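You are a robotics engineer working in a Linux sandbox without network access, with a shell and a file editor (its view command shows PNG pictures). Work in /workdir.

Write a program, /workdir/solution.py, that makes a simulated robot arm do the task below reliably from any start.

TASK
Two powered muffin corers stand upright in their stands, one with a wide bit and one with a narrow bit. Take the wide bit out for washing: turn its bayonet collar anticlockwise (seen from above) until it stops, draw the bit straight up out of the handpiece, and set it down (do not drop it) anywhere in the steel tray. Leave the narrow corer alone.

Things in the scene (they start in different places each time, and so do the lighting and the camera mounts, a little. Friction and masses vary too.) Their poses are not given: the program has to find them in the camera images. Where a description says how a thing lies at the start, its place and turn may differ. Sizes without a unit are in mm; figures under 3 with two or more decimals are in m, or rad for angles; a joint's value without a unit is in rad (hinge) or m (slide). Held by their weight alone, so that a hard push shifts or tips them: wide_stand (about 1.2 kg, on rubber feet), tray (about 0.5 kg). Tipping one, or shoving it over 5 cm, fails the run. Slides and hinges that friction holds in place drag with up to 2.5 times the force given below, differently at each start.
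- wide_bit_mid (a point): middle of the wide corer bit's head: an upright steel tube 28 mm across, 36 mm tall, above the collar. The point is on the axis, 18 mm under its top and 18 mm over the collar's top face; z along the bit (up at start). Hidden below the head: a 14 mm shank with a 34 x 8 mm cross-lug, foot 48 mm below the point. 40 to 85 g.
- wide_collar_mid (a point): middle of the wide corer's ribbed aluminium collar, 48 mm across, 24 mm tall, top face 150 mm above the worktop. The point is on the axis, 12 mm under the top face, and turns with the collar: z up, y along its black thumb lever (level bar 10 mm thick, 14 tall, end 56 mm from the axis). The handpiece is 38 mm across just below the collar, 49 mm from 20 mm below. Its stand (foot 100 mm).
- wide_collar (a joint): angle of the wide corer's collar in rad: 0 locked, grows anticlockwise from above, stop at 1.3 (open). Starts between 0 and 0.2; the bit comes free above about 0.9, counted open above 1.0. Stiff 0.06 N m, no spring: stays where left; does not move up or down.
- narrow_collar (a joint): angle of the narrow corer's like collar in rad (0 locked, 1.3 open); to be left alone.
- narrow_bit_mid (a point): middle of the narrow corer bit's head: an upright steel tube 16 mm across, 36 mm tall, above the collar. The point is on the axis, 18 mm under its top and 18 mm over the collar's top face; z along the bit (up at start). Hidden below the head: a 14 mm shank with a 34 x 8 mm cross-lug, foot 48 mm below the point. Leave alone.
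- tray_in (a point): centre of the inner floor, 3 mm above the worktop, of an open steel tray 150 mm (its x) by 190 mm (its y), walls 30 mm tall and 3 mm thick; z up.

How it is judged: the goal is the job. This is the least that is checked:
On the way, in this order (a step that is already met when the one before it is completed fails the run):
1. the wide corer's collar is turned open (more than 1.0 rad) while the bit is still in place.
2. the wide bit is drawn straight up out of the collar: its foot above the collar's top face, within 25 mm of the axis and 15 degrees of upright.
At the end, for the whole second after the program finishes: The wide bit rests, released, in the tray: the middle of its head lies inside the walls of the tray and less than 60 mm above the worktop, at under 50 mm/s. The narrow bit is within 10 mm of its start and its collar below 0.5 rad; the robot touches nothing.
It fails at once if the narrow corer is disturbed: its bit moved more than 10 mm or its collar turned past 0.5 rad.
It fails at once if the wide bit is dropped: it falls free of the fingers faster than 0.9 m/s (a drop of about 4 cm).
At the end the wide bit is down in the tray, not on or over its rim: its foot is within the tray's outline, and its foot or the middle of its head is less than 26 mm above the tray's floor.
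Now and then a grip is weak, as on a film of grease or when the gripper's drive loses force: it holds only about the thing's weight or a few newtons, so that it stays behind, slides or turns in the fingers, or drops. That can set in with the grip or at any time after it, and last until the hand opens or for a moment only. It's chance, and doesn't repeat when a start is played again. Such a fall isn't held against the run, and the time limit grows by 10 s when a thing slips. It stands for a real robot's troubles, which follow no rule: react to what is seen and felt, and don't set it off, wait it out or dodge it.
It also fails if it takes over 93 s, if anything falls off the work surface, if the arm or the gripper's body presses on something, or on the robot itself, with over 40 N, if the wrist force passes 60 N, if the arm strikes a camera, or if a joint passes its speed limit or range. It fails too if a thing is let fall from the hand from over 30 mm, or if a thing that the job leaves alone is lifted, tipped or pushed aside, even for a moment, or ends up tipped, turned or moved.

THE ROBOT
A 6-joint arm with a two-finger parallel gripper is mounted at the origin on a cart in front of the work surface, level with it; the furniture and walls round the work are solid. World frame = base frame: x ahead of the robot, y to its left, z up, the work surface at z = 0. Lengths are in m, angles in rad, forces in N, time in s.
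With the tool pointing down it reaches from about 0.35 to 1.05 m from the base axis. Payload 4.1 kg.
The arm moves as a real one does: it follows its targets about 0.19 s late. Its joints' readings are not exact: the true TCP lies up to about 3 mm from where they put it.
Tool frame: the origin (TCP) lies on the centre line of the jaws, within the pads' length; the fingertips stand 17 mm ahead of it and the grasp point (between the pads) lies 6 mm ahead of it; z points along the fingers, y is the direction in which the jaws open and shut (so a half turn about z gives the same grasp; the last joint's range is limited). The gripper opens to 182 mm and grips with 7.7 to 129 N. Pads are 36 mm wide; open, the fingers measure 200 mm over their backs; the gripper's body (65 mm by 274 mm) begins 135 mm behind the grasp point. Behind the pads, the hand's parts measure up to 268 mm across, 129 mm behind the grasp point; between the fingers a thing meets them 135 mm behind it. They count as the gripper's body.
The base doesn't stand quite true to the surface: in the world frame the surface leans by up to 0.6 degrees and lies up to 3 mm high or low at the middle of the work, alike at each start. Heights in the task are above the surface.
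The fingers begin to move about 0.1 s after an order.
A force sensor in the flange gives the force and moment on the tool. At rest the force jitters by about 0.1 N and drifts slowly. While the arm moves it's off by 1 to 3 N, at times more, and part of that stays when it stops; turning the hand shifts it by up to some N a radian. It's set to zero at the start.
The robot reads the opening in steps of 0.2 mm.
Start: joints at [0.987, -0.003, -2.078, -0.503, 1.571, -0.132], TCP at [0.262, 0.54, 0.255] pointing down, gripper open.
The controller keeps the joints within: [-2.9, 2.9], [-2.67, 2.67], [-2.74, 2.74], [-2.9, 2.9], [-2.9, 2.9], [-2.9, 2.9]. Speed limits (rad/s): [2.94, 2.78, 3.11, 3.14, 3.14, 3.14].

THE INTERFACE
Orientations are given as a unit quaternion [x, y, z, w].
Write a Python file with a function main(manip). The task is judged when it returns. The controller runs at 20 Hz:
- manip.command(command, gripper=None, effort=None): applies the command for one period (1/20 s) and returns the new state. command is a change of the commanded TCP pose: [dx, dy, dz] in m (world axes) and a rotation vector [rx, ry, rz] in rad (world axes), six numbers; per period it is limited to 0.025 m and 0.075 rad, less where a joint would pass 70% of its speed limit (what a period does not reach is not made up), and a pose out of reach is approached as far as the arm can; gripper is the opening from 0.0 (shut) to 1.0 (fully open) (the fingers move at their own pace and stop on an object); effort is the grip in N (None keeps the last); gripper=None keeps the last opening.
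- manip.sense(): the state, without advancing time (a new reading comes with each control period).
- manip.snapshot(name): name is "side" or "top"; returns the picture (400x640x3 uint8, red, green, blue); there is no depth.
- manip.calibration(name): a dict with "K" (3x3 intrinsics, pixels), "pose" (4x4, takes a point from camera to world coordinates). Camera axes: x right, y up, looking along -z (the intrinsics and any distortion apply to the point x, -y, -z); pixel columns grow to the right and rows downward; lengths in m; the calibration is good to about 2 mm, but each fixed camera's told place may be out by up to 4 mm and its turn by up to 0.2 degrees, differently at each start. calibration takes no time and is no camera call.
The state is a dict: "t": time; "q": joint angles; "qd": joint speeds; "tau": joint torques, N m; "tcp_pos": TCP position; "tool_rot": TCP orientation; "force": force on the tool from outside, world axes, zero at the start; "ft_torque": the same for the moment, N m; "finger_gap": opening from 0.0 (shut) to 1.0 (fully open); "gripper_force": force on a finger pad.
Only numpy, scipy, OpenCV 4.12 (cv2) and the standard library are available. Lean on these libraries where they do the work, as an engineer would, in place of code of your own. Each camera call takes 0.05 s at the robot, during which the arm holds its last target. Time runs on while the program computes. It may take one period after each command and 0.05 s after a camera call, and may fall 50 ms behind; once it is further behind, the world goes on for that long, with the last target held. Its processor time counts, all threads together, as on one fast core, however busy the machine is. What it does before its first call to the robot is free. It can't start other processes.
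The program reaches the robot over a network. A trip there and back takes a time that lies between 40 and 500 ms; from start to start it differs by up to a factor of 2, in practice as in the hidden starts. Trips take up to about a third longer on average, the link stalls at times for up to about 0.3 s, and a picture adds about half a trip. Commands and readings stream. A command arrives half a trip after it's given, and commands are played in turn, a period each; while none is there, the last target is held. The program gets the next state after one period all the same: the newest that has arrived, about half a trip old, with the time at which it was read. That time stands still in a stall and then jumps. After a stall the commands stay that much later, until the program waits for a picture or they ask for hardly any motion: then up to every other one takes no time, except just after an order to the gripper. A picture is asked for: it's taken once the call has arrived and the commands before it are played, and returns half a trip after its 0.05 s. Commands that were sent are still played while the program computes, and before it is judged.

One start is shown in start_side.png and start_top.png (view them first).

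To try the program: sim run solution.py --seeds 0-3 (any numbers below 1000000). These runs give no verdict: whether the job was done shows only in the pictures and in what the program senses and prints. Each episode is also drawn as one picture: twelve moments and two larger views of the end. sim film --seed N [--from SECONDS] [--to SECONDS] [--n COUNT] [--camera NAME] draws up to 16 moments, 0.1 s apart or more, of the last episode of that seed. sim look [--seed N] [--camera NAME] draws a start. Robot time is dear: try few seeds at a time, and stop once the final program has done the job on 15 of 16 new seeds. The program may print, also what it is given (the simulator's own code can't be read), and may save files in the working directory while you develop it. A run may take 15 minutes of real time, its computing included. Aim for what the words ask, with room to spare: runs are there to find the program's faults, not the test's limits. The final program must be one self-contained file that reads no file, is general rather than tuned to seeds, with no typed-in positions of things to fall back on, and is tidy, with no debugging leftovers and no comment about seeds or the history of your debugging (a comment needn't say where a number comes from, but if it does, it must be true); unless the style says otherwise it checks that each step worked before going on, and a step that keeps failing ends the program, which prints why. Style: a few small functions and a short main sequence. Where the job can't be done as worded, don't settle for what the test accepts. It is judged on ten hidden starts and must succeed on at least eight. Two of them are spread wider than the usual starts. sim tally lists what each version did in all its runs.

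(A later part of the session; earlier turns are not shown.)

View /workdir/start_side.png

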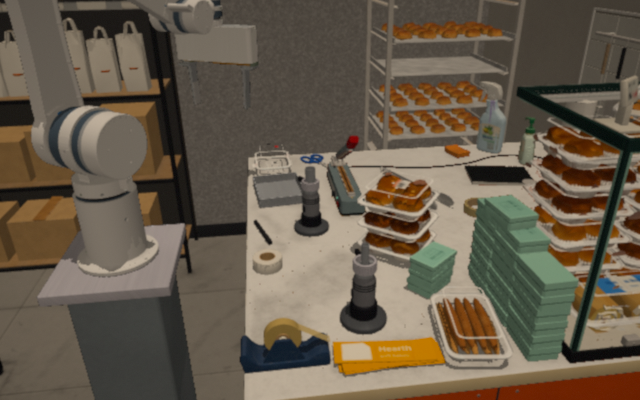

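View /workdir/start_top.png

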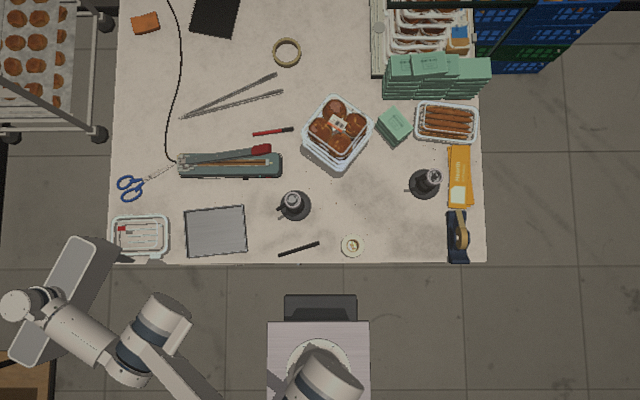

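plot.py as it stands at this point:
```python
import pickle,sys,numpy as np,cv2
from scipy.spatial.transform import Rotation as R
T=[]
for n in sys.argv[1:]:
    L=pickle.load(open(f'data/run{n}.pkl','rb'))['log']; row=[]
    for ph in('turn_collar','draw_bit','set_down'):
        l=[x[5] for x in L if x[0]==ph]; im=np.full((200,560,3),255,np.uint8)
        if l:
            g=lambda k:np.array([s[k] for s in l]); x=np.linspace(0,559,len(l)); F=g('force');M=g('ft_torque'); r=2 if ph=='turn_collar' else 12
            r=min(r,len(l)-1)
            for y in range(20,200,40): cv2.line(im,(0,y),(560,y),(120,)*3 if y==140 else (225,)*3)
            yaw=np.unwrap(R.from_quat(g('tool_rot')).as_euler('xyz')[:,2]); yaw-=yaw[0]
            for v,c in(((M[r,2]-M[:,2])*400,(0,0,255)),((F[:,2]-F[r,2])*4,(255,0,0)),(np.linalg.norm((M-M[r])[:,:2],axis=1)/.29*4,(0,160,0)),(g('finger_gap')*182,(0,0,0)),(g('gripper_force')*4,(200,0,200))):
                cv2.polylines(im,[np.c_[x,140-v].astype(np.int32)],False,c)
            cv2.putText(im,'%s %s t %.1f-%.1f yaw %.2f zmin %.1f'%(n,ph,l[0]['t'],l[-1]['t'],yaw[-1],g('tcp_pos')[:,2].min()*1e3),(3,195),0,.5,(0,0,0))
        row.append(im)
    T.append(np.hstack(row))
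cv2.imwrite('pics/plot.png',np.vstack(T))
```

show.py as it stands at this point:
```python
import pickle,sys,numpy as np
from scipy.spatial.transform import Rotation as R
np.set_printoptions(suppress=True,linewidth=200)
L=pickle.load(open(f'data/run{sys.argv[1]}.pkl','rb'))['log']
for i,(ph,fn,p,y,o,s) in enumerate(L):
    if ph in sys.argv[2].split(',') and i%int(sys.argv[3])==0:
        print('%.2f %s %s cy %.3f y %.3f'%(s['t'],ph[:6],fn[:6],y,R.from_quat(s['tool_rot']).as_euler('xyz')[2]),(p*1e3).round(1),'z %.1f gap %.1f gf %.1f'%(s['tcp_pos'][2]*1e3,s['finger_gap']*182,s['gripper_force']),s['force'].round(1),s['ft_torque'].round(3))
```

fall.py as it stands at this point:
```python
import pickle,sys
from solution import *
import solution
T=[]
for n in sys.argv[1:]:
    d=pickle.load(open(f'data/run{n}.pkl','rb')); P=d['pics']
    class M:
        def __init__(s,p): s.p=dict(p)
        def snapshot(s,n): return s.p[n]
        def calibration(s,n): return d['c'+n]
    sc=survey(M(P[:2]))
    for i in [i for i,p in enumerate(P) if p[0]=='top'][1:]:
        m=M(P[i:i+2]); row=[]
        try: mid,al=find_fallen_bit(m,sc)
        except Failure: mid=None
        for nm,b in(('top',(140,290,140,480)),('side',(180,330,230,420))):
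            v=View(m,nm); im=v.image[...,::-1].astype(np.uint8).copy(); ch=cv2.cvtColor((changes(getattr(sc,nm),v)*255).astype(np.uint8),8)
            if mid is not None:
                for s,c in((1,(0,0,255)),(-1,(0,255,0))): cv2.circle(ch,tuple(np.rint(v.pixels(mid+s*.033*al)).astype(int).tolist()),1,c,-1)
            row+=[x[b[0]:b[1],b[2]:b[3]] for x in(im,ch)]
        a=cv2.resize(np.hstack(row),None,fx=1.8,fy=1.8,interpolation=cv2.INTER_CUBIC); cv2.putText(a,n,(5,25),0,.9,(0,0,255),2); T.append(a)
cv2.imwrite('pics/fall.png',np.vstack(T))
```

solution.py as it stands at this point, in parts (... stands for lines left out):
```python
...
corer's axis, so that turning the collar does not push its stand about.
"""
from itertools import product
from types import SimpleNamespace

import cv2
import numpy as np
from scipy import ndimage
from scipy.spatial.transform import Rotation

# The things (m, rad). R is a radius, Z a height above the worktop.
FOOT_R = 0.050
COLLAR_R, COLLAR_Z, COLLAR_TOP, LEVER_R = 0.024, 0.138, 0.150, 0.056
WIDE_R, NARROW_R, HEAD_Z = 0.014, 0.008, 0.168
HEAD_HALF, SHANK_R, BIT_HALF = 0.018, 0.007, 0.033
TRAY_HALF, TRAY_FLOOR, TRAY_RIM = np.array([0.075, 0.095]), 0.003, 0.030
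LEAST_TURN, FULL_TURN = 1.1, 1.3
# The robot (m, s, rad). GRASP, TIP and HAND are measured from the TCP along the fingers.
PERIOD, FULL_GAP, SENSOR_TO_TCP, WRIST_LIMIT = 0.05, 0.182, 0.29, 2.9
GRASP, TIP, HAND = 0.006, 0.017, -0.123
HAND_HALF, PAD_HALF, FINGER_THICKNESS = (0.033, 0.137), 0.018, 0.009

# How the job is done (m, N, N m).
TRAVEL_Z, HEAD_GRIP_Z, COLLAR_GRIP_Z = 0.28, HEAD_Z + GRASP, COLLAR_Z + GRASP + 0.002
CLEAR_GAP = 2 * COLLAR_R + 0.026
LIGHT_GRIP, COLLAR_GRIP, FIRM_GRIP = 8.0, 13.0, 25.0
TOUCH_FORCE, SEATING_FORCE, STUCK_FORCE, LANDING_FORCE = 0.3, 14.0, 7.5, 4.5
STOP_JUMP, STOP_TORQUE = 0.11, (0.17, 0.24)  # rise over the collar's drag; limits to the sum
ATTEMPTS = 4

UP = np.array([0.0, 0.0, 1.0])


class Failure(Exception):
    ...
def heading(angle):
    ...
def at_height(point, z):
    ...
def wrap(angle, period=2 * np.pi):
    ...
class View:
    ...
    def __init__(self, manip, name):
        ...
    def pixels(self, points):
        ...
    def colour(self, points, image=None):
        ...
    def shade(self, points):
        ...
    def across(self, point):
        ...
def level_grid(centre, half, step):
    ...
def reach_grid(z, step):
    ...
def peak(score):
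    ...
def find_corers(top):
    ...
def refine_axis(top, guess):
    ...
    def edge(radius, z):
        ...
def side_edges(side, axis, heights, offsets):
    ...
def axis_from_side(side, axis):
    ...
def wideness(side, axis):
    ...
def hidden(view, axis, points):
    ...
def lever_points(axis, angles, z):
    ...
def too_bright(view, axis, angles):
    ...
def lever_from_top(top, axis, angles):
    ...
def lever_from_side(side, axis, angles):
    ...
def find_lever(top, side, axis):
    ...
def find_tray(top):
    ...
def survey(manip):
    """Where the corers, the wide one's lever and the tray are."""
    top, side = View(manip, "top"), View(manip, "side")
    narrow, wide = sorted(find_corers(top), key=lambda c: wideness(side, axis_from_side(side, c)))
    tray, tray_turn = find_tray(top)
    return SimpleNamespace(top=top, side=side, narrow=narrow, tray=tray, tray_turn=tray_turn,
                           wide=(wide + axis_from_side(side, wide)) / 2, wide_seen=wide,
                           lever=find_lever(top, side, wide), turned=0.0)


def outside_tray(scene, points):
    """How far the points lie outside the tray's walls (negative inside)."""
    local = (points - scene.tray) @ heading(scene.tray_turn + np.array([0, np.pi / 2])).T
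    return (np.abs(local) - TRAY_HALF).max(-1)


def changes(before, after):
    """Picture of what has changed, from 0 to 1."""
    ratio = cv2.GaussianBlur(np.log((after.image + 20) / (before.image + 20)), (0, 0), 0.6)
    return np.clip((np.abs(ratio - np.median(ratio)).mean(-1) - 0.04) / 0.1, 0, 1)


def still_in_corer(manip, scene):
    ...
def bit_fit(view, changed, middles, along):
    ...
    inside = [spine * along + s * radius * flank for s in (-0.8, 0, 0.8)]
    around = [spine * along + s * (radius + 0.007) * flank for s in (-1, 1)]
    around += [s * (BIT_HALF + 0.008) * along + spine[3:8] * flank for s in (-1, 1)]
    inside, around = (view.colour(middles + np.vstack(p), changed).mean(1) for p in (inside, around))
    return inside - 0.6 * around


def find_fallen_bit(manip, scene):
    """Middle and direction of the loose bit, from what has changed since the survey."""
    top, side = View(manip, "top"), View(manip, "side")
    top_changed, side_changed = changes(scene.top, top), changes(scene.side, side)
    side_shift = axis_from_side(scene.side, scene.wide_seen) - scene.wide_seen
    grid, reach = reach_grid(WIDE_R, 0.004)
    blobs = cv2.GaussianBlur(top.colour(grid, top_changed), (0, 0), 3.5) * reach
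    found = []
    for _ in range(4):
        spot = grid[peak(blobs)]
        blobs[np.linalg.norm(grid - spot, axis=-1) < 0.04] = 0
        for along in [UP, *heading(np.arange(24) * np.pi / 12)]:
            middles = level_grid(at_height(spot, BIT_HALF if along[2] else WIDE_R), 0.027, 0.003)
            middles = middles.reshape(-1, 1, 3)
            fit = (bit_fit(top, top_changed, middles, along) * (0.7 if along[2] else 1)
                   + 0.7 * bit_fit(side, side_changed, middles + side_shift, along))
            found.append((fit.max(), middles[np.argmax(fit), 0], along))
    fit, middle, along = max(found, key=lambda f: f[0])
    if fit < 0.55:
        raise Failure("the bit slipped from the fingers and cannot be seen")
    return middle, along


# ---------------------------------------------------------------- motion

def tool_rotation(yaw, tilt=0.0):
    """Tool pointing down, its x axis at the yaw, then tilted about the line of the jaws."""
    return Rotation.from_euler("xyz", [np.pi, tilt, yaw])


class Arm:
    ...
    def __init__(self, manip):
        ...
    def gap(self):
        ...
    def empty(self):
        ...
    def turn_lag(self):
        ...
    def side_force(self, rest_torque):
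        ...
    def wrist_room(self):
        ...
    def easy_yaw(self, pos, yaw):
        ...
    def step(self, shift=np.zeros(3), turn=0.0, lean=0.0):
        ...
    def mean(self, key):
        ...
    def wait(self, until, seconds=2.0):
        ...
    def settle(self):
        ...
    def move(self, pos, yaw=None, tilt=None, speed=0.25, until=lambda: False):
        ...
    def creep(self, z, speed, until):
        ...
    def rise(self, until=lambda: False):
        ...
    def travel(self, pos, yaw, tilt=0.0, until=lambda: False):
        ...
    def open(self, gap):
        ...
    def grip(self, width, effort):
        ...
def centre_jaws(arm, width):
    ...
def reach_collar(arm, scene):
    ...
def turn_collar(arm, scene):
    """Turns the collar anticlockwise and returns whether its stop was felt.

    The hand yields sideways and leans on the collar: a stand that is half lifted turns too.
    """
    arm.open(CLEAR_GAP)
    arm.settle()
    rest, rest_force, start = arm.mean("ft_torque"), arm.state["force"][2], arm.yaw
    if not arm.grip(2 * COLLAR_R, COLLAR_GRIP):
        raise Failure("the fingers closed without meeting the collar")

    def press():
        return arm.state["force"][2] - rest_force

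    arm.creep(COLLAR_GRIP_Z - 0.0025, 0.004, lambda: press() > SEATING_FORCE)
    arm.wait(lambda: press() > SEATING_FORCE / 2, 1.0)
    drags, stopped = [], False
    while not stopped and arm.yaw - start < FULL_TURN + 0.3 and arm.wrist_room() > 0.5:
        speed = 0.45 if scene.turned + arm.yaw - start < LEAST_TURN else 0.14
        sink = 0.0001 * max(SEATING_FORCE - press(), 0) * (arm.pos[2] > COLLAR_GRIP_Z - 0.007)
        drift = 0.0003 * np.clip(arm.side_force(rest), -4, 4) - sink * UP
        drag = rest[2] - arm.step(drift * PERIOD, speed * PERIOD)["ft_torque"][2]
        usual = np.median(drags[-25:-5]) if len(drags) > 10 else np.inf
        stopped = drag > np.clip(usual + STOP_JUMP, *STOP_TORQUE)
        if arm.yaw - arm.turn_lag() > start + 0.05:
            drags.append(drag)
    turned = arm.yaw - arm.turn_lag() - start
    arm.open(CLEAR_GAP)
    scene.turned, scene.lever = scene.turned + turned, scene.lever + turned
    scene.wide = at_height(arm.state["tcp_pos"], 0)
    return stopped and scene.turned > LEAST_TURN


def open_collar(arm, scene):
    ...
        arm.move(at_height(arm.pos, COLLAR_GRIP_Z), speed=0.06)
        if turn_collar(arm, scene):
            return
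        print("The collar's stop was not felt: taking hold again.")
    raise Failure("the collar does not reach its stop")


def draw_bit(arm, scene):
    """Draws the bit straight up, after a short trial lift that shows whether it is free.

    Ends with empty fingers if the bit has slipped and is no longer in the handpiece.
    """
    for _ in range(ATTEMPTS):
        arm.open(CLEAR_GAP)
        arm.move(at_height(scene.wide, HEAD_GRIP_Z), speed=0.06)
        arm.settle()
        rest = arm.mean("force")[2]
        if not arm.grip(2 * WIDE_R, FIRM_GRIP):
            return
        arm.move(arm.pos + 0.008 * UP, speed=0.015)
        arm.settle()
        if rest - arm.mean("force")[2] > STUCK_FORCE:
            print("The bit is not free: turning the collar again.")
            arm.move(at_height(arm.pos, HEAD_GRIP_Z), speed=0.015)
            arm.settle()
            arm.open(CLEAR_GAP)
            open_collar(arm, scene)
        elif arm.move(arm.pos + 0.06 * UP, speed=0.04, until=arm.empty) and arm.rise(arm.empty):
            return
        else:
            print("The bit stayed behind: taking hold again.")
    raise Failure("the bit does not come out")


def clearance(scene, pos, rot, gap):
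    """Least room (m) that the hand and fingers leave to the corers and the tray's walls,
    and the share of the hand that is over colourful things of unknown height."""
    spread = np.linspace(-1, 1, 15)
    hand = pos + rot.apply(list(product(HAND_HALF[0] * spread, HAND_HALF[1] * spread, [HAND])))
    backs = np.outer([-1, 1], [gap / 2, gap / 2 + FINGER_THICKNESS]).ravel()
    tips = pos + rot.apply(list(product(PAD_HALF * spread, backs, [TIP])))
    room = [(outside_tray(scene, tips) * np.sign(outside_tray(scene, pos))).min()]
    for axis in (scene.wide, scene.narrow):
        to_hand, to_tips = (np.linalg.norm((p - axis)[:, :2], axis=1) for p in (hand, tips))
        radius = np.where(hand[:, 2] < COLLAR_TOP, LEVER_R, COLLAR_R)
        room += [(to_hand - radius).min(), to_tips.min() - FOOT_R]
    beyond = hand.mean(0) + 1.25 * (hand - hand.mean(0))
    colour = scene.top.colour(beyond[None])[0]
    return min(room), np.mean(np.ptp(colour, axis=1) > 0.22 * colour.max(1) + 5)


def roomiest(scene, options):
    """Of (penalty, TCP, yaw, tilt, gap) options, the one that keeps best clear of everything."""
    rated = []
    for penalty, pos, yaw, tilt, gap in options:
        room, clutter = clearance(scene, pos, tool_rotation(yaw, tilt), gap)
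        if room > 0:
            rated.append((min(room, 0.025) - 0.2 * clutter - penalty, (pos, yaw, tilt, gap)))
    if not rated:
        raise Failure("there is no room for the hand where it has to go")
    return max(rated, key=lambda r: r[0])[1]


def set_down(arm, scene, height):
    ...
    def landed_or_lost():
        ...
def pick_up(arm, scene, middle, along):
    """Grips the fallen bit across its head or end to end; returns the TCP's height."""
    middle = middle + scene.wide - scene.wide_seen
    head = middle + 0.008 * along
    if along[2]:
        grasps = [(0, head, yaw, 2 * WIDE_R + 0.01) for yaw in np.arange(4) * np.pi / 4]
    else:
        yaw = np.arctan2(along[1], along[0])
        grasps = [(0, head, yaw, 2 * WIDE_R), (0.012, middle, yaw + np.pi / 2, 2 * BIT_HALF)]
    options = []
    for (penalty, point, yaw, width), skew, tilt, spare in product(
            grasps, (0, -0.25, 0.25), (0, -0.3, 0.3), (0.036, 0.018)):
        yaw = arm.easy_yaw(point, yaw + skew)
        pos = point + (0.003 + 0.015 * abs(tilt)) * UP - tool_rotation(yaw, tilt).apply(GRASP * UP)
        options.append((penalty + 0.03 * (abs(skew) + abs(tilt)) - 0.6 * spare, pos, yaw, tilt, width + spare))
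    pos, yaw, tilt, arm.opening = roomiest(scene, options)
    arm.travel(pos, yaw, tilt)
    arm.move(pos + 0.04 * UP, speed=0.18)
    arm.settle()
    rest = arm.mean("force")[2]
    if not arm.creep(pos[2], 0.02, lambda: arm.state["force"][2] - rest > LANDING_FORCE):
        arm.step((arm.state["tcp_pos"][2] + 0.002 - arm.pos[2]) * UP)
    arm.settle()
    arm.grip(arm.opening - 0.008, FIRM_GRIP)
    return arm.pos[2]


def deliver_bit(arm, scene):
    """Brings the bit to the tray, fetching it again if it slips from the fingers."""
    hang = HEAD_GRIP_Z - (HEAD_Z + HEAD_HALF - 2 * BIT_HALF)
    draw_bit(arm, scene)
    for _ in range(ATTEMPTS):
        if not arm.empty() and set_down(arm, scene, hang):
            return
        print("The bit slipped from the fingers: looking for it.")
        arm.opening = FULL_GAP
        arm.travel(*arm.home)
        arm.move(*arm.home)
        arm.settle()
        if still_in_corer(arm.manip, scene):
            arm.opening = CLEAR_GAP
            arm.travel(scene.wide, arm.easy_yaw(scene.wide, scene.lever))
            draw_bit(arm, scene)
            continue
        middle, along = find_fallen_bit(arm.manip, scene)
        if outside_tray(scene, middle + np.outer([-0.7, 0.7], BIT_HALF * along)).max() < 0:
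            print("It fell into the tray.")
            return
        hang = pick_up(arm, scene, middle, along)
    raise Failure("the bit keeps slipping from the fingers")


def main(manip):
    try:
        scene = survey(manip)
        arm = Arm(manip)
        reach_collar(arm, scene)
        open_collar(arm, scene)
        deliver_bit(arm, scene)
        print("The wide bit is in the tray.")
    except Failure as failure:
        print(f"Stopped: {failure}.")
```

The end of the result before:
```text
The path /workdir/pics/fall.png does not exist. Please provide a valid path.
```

```bash
cd /workdir; python3 fall.py 5 6 8; python3 plot.py 5 6 8; python3 show.py 5 pick_up 3 | tail -32
```

View /workdir/pics/fall.png

View /workdir/pics/film_49_7.png

View /workdir/pics/plot.png

```text
47.69 pick_u wait cy -1.571 y -1.570 [462.7 -84.3  63. ] z 65.7 gap 64.0 gf 0.0 [ 2.6 -3.7  1. ] [-0.167 -0.189 -0.176]
47.91 pick_u wait cy -1.571 y -1.570 [462.7 -84.3  63. ] z 65.2 gap 64.0 gf 0.0 [ 2.8 -3.7  1.1] [-0.175 -0.164 -0.186]
48.08 pick_u mean cy -1.571 y -1.570 [462.7 -84.3  63. ] z 64.1 gap 64.0 gf 0.0 [ 2.9 -3.4  0.4] [-0.203 -0.177 -0.198]
48.21 pick_u mean cy -1.571 y -1.571 [462.7 -84.3  63. ] z 63.9 gap 64.0 gf 0.0 [ 2.5 -3.9 -0.1] [-0.224 -0.159 -0.202]
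48.38 pick_u creep cy -1.571 y -1.572 [462.7 -84.3  60. ] z 63.8 gap 64.0 gf 0.0 [ 2.5 -4.2  0.5] [-0.217 -0.163 -0.201]
48.52 pick_u creep cy -1.571 y -1.572 [462.7 -84.3  57. ] z 63.7 gap 64.0 gf 0.0 [ 2.5 -4.3  0.2] [-0.223 -0.167 -0.196]
48.67 pick_u creep cy -1.571 y -1.572 [462.7 -84.3  54. ] z 63.7 gap 64.0 gf 0.0 [ 2.7 -4.2  0.2] [-0.219 -0.167 -0.195]
48.83 pick_u creep cy -1.571 y -1.572 [462.7 -84.3  51. ] z 63.7 gap 64.0 gf 0.0 [ 2.1 -4.1  0.7] [-0.22  -0.164 -0.194]
48.91 pick_u creep cy -1.571 y -1.572 [462.7 -84.3  48. ] z 63.6 gap 64.0 gf 0.0 [ 2.2 -5.   0.7] [-0.254 -0.158 -0.2  ]
48.99 pick_u creep cy -1.571 y -1.572 [462.7 -84.3  45. ] z 62.8 gap 64.0 gf 0.0 [ 1.7 -4.2  0.5] [-0.244 -0.119 -0.191]
49.25 pick_u creep cy -1.571 y -1.572 [462.7 -84.3  42. ] z 57.3 gap 64.0 gf 0.0 [ 2.5 -4.2  0.2] [-0.217 -0.156 -0.196]
49.42 pick_u creep cy -1.571 y -1.572 [462.7 -84.3  39. ] z 54.1 gap 64.0 gf 0.0 [ 2.3 -4.1  0.4] [-0.224 -0.145 -0.192]
49.57 pick_u creep cy -1.571 y -1.572 [462.7 -84.3  36. ] z 51.2 gap 64.0 gf 0.0 [ 2.3 -4.4  0.1] [-0.254 -0.118 -0.195]
49.70 pick_u creep cy -1.571 y -1.572 [462.7 -84.3  33. ] z 48.5 gap 64.0 gf 0.0 [ 2.4 -4.1  0.6] [-0.219 -0.149 -0.194]
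49.82 pick_u creep cy -1.571 y -1.573 [462.7 -84.3  30. ] z 46.2 gap 64.0 gf 0.0 [ 2.5 -4.3  1.8] [-0.216 -0.172 -0.196]
49.97 pick_u creep cy -1.571 y -1.573 [462.7 -84.3  27. ] z 43.2 gap 64.0 gf 0.0 [ 2.4 -4.   1.6] [-0.195 -0.164 -0.186]
50.15 pick_u creep cy -1.571 y -1.573 [462.7 -84.3  24. ] z 39.5 gap 64.0 gf 0.0 [ 2.4 -3.8  0.4] [-0.215 -0.168 -0.199]
50.31 pick_u wait cy -1.571 y -1.573 [462.7 -84.3  23. ] z 36.5 gap 64.0 gf 0.0 [ 2.  -4.4  0.5] [-0.22  -0.151 -0.198]
50.46 pick_u wait cy -1.571 y -1.573 [462.7 -84.3  23. ] z 34.4 gap 64.0 gf 0.0 [ 2.9 -3.9  0.5] [-0.183 -0.213 -0.196]
50.62 pick_u wait cy -1.571 y -1.573 [462.7 -84.3  23. ] z 31.3 gap 64.0 gf 0.0 [ 2.9 -3.6  0.3] [-0.215 -0.164 -0.196]
50.76 pick_u wait cy -1.571 y -1.573 [462.7 -84.3  23. ] z 28.3 gap 64.0 gf 0.0 [ 2.7 -4.   0. ] [-0.221 -0.137 -0.194]
50.91 pick_u wait cy -1.571 y -1.573 [462.7 -84.3  23. ] z 25.3 gap 64.0 gf 0.0 [ 2.5 -4.  -0.1] [-0.21  -0.137 -0.178]
50.98 pick_u wait cy -1.571 y -1.573 [462.7 -84.3  23. ] z 24.1 gap 64.0 gf 0.0 [ 2.4 -4.1 -0.1] [-0.218 -0.15  -0.189]
51.22 pick_u wait cy -1.571 y -1.573 [462.7 -84.3  23. ] z 23.7 gap 64.0 gf 0.0 [ 2.7 -4.1  0.4] [-0.229 -0.172 -0.208]
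51.34 pick_u grip cy -1.571 y -1.573 [462.7 -84.3  23. ] z 23.8 gap 64.0 gf 0.0 [ 2.5 -4.1  0.3] [-0.232 -0.165 -0.201]
51.45 pick_u grip cy -1.571 y -1.573 [462.7 -84.3  23. ] z 23.8 gap 64.0 gf 0.0 [ 2.4 -4.  -0. ] [-0.234 -0.155 -0.206]
51.58 pick_u wait cy -1.571 y -1.572 [462.7 -84.3  23. ] z 23.8 gap 64.0 gf 0.0 [ 2.4 -3.6  0.4] [-0.197 -0.151 -0.19 ]
51.80 pick_u wait cy -1.571 y -1.570 [462.7 -84.3  23. ] z 23.8 gap 64.0 gf 0.0 [ 2.6 -4.2  0.1] [-0.21  -0.186 -0.194]
51.97 pick_u wait cy -1.571 y -1.570 [462.7 -84.3  23. ] z 23.8 gap 63.7 gf 0.0 [ 2.9 -3.8  0.3] [-0.204 -0.163 -0.198]
52.12 pick_u wait cy -1.571 y -1.570 [462.7 -84.3  23. ] z 23.8 gap 59.6 gf 0.0 [ 2.6 -4.   0.4] [-0.204 -0.176 -0.194]
52.22 pick_u wait cy -1.571 y -1.570 [462.7 -84.3  23. ] z 23.8 gap 57.0 gf 0.0 [ 2.8 -4.1  0.5] [-0.205 -0.165 -0.196]
52.40 pick_u wait cy -1.571 y -1.570 [462.7 -84.3  23. ] z 23.8 gap 40.1 gf 0.4 [ 2.8 -4.5 -0.1] [-0.243 -0.295 -0.21 ]
```

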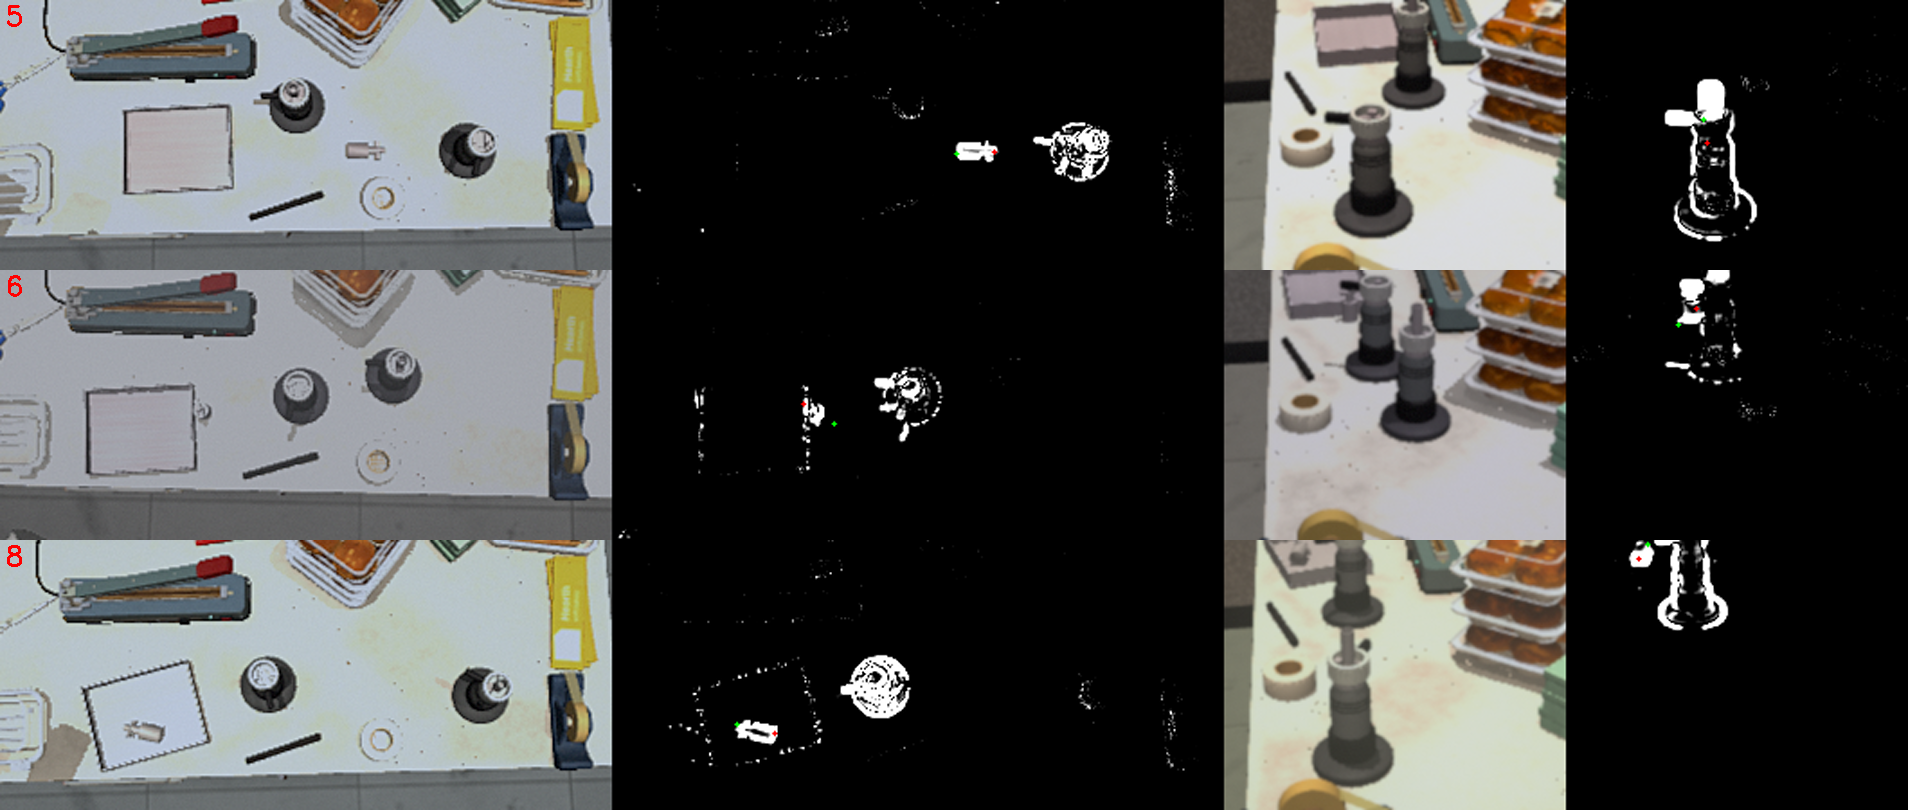

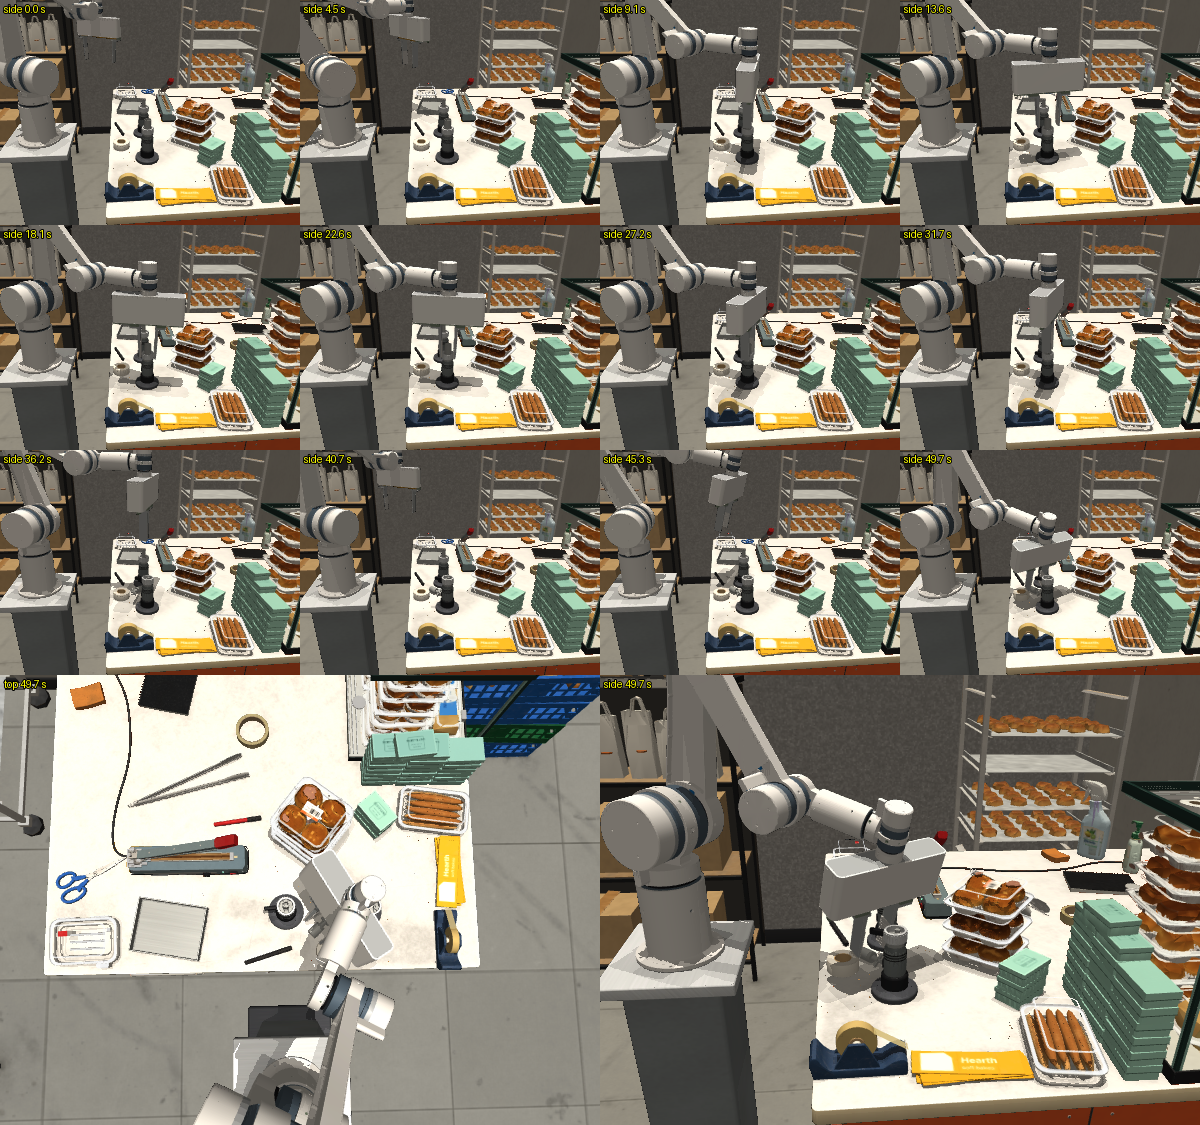

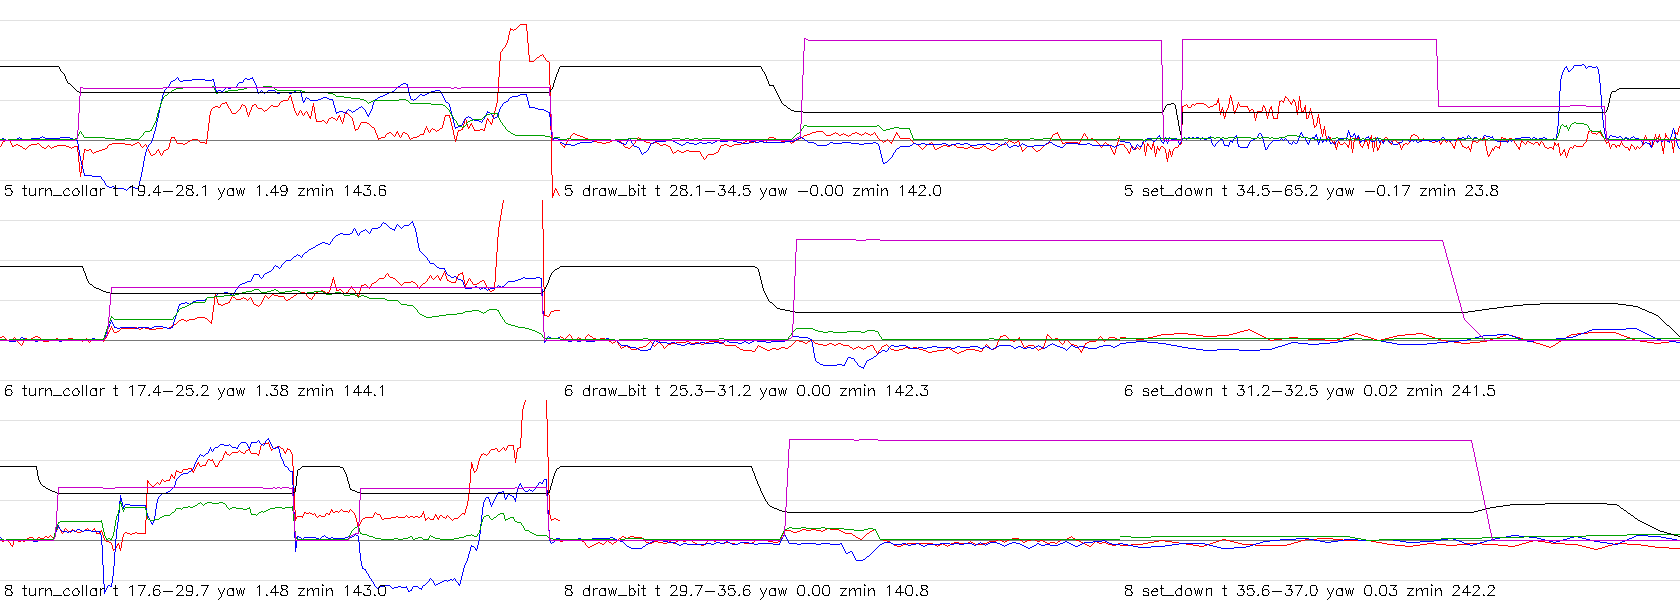

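```bash
cd /workdir; python3 - <<'E'
s=open('solution.py').read()
def sub(a,b,new):
    global s
    i=s.index(a); j=s.index(b,i); s=s[:i]+new+s[j:]
def rep(a,b):
    global s
    assert a in s,a
    s=s.replace(a,b)
sub('def changes(','# ---------------------------------------------------------------- motion','''def darkening(before, after):
    """Picture of how much darker (log ratio) each pixel has become."""
    ratio = cv2.GaussianBlur(np.log((before.image + 20) / (after.image + 20)).mean(-1), (0, 0), 0.6)
    return ratio - np.median(ratio)


def still_in_corer(scene, side):
    """Whether the side picture shows the wide bit's head above its collar as before."""
    axis = axis_from_side(side, scene.wide_seen)
    head = (axis + np.arange(0.156, 0.185, 0.003)[:, None, None] * UP
            + np.linspace(-0.007, 0.007, 5)[:, None] * side.across(axis))
    return np.mean(np.abs(side.colour(head, darkening(scene.side, side))) > 0.08) < 0.15


def paint_cylinder(canvas, view, ends, radius, value, shift=0.0):
    """Fills the outline that a cylinder has in a view, moved by `shift` pixels."""
    ring = radius * heading(np.arange(16) * np.pi / 8)[:, :2] @ null_space(np.diff(ends, axis=0)).T
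    corners = view.pixels(np.vstack([end + ring for end in ends])) + shift
    cv2.fillConvexPoly(canvas, cv2.convexHull(np.rint(corners).astype(np.int32)), value)


def bit_evidence(scene, before, after):
    """For each pixel, a vote for or against the loose bit being there; none on the corers."""
    change = darkening(before, after)
    votes = np.clip((np.abs(change) - 0.03) / 0.08, 0, np.where(change > 0, 1, 0.5)) - 0.5
    for axis, lever_r in ((scene.wide_seen, LEVER_R), (scene.narrow, COLLAR_R)):
        for radius, *heights in ((FOOT_R, 0, 0.012), (COLLAR_R, 0, HEAD_Z + HEAD_HALF),
                                 (lever_r, COLLAR_Z - 0.007, COLLAR_Z + 0.007)):
            paint_cylinder(votes, after, axis + np.outer(heights, UP), radius + 0.006, 0)
    return votes.astype(np.float32)


def bit_fit(view, votes, middles, along):
    """Sum of the votes under a bit at each of a grid of middles, its head towards `along`."""
    middle, outline = middles.mean((0, 1)), np.zeros((61, 61), np.float32)
    for radius, start in ((WIDE_R - 0.001, BIT_HALF - 2 * HEAD_HALF), (SHANK_R, -BIT_HALF)):
        paint_cylinder(outline, view, middle + np.outer([start, BIT_HALF], along), radius, 1,
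                       30 - view.pixels(middle))
    window = cv2.getRectSubPix(votes, (121, 121), tuple(view.pixels(middle)))
    places = view.pixels(middles) - view.pixels(middle) + 30
    return cv2.remap(cv2.matchTemplate(window, outline, cv2.TM_CCORR),
                     places.astype(np.float32), None, cv2.INTER_LINEAR)


def find_loose_bit(scene, top, side, only_in_tray=False):
    """Middle and direction of the loose bit, from what has changed since the survey, or None."""
    top_votes, side_votes = bit_evidence(scene, scene.top, top), bit_evidence(scene, scene.side, side)
    side_shift = axis_from_side(scene.side, scene.wide_seen) - scene.wide_seen
    grid, region = reach_grid(WIDE_R, 0.004)
    if only_in_tray:
        region = outside_tray(scene, grid) < -WIDE_R
    blobs = cv2.GaussianBlur(np.maximum(top.colour(grid, top_votes), 0), (0, 0), 3.5) * region
    found = []
    while blobs.max() > 0.01 and len(found) < 100:
        spot = grid[peak(blobs)]
        blobs[np.linalg.norm(grid - spot, axis=-1) < 0.04] = 0
        for along in [UP, *heading(np.arange(24) * np.pi / 12)]:
            middles = level_grid(at_height(spot, BIT_HALF if along[2] else WIDE_R), 0.03, 0.002)
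            fit = (bit_fit(top, top_votes, middles, along)
                   + 0.6 * bit_fit(side, side_votes, middles + side_shift, along))
            found.append((fit.max(), middles[peak(fit)], along))
    best = max(found, key=lambda f: f[0], default=(0,))
    return best[1:] if best[0] > 5 else None


def rough_places(top):
    """Picture that is 1 on and near edges, where the worktop may not be bare, and 0 elsewhere."""
    shade = cv2.medianBlur(np.log(top.image + 20), 3)
    edges = cv2.morphologyEx(shade, cv2.MORPH_GRADIENT, np.ones((3, 3))).max(-1) > 0.07
    return cv2.GaussianBlur(cv2.dilate(edges.astype(np.float32), np.ones((5, 5))), (0, 0), 1.5)


''')
rep("from scipy import ndimage\n","from scipy import ndimage\nfrom scipy.linalg import null_space\n")
rep("lever=find_lever(top, side, wide), turned=0.0)","lever=find_lever(top, side, wide), turned=0.0, rough=rough_places(top))")
rep("    arm.wait(lambda: press() > SEATING_FORCE / 2, 1.0)\n","    arm.creep(COLLAR_GRIP_Z - 0.006, 0.0012, lambda: press() > SEATING_FORCE / 3)\n")
sub("        usual = np.median","    arm.open(CLEAR_GAP)\n    scene.turned",'''        turned = arm.yaw - arm.turn_lag() - start
        # The torque's zero drifts as the hand turns, so the stop is a jump over the recent drag.
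        usual = np.median(drags[-30:-8]) if len(drags) > 12 else COLLAR_DRAG
        stopped = drag > np.clip(usual, 0.05, COLLAR_DRAG + 0.1 * turned) + STOP_JUMP
        if turned > 0.05:
            drags.append(drag)
''')
rep("drags, stopped = [], False","drags, turned, stopped = [], 0.0, False")
sub("STOP_JUMP, STOP_TORQUE =","\n","COLLAR_DRAG, STOP_JUMP = 0.15, 0.11")
rep("return stopped and scene.turned > LEAST_TURN","return stopped and scene.turned > LEAST_TURN - 0.02")
sub("def clearance","def roomiest",'''def clearance(scene, pos, rot, gap):
    """Least room (m) that the hand and fingers leave to the corers and the tray's walls, and how
    much they are over clutter: colourful things for the hand, any edges for the fingertips."""
    spread = np.linspace(-1, 1, 15)
    hand = pos + rot.apply(list(product(HAND_HALF[0] * spread[::2], HAND_HALF[1] * spread, [HAND])))
    backs = np.outer([-1, 1], [gap / 2, gap / 2 + FINGER_THICKNESS]).ravel()
    tips = pos + rot.apply(list(product(PAD_HALF * spread[::2], backs, [TIP])))
    colour = scene.top.colour(hand.mean(0) + 1.25 * (hand - hand.mean(0))[None])[0]
    room, clutter = [], np.mean(np.ptp(colour, axis=1) > 0.22 * colour.max(1) + 5)
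    if tips[:, 2].min() < TRAY_RIM + 0.006:
        room.append((outside_tray(scene, tips) * np.sign(outside_tray(scene, pos))).min() - 0.003)
        clutter += 0.5 * scene.top.colour(tips[None] + 0.01 * UP, scene.rough).mean()
    for axis in (scene.wide, scene.narrow):
        to_hand, to_tips = (np.linalg.norm((p - axis)[:, :2], axis=1) for p in (hand, tips))
        radius = np.where(hand[:, 2] < COLLAR_TOP, LEVER_R, COLLAR_R)
        room += [(to_hand - radius).min(), to_tips.min() - FOOT_R]
    return min(room), clutter


''')
rep("head = middle + 0.008 * along","head = middle + (BIT_HALF - HEAD_HALF if along[2] else 0.006) * along")
sub("    for (penalty, point, yaw, width), skew","    pos, yaw, tilt, arm.opening",'''    for (penalty, point, yaw, width), skew, tilt, slide, spare in product(
            grasps, (0, -0.3, 0.3), (0, -0.3, 0.3), (0, -0.01, 0.01), (0.036, 0.02)):
        yaw = arm.easy_yaw(point, yaw + skew)
        pos = (point + (0.003 + 0.015 * abs(tilt)) * UP + slide * heading(yaw)
               - tool_rotation(yaw, tilt).apply(GRASP * UP))
        penalty += 0.03 * (abs(skew) + abs(tilt)) + 0.8 * abs(slide) - 0.6 * spare
        options.append((penalty, pos, yaw, tilt, width + spare))
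''')
sub("def deliver_bit","def main",'''def look_again(arm):
    """Top and side views, taken with the arm back where it stood for the survey."""
    arm.rise()
    arm.opening = FULL_GAP
    arm.move(*arm.home, tilt=0.0)
    arm.settle()
    return View(arm.manip, "top"), View(arm.manip, "side")


def deliver_bit(arm, scene):
    """Brings the drawn bit to the tray and sees that it is there; fetches it if it has slipped."""
    hang = UPRIGHT_HANG
    for _ in range(ATTEMPTS):
        landed = not arm.empty() and set_down(arm, scene, hang)
        if not landed:
            print("The bit slipped from the fingers: looking for it.")
        top, side = look_again(arm)
        if not landed and still_in_corer(scene, side):
            arm.opening, hang = CLEAR_GAP, UPRIGHT_HANG
            arm.travel(scene.wide, arm.easy_yaw(scene.wide, scene.lever))
            draw_bit(arm, scene)
            continue
        bit = find_loose_bit(scene, top, side, only_in_tray=landed)
        if bit is None:
            raise Failure("the bit was set down but cannot be seen in the tray" if landed
                          else "the fallen bit cannot be seen")
        middle, along = bit
        if outside_tray(scene, middle + np.outer([-0.7, 0.7], BIT_HALF * along)).max() < 0:
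            return
        hang = pick_up(arm, scene, middle, along)
    raise Failure("the bit keeps slipping from the fingers")


''')
rep("        deliver_bit(arm, scene)\n","        draw_bit(arm, scene)\n        deliver_bit(arm, scene)\n")
rep("CLEAR_GAP = 2 * COLLAR_R + 0.026\n","CLEAR_GAP, UPRIGHT_HANG = 2 * COLLAR_R + 0.026, 2 * BIT_HALF - HEAD_HALF + GRASP\n")
open('solution.py','w').write(s)
f=open('fall.py').read()
f=f.replace('''        try: mid,al=find_fallen_bit(m,sc)
        except Failure: mid=None''','''        mid,al=find_loose_bit(sc,View(m,'top'),View(m,'side')) or (None,None); print(n,mid,al,still_in_corer(sc,View(m,'side')),mid is not None and [bit_fit(View(m,k),bit_evidence(sc,getattr(sc,k),View(m,k)),level_grid(mid,.004,.002),al).max() for k in('top','side')])''').replace("(changes(getattr(sc,nm),v)*255)","((bit_evidence(sc,getattr(sc,nm),v)+.5)*255)").replace("            if mid is not None:\n","            if nm=='top': ch[...,0]=np.maximum(ch[...,0],sc.rough*160)\n            if mid is not None:\n").replace("(180,330,230,420)","(165,315,230,420)")
open('fall.py','w').write(f)
E
sed -i 's/find_fallen_bit/find_loose_bit/; s/(\*a)/(*a,**k)/' f_drop.py; python3 fall.py 5 6 8
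```

View /workdir/pics/fall.png

```text
5 [ 0.468 -0.082  0.014] [6.123234e-17 1.000000e+00 0.000000e+00] False [np.float32(73.66646), np.float32(-2.8563819e-15)]
6 [0.462 0.194 0.033] [0. 0. 1.] False [np.float32(22.604221), np.float32(12.566147)]
8 [0.412 0.302 0.014] [-0.25881905 -0.96592583  0.        ] False [np.float32(63.19312), np.float32(41.619427)]
```

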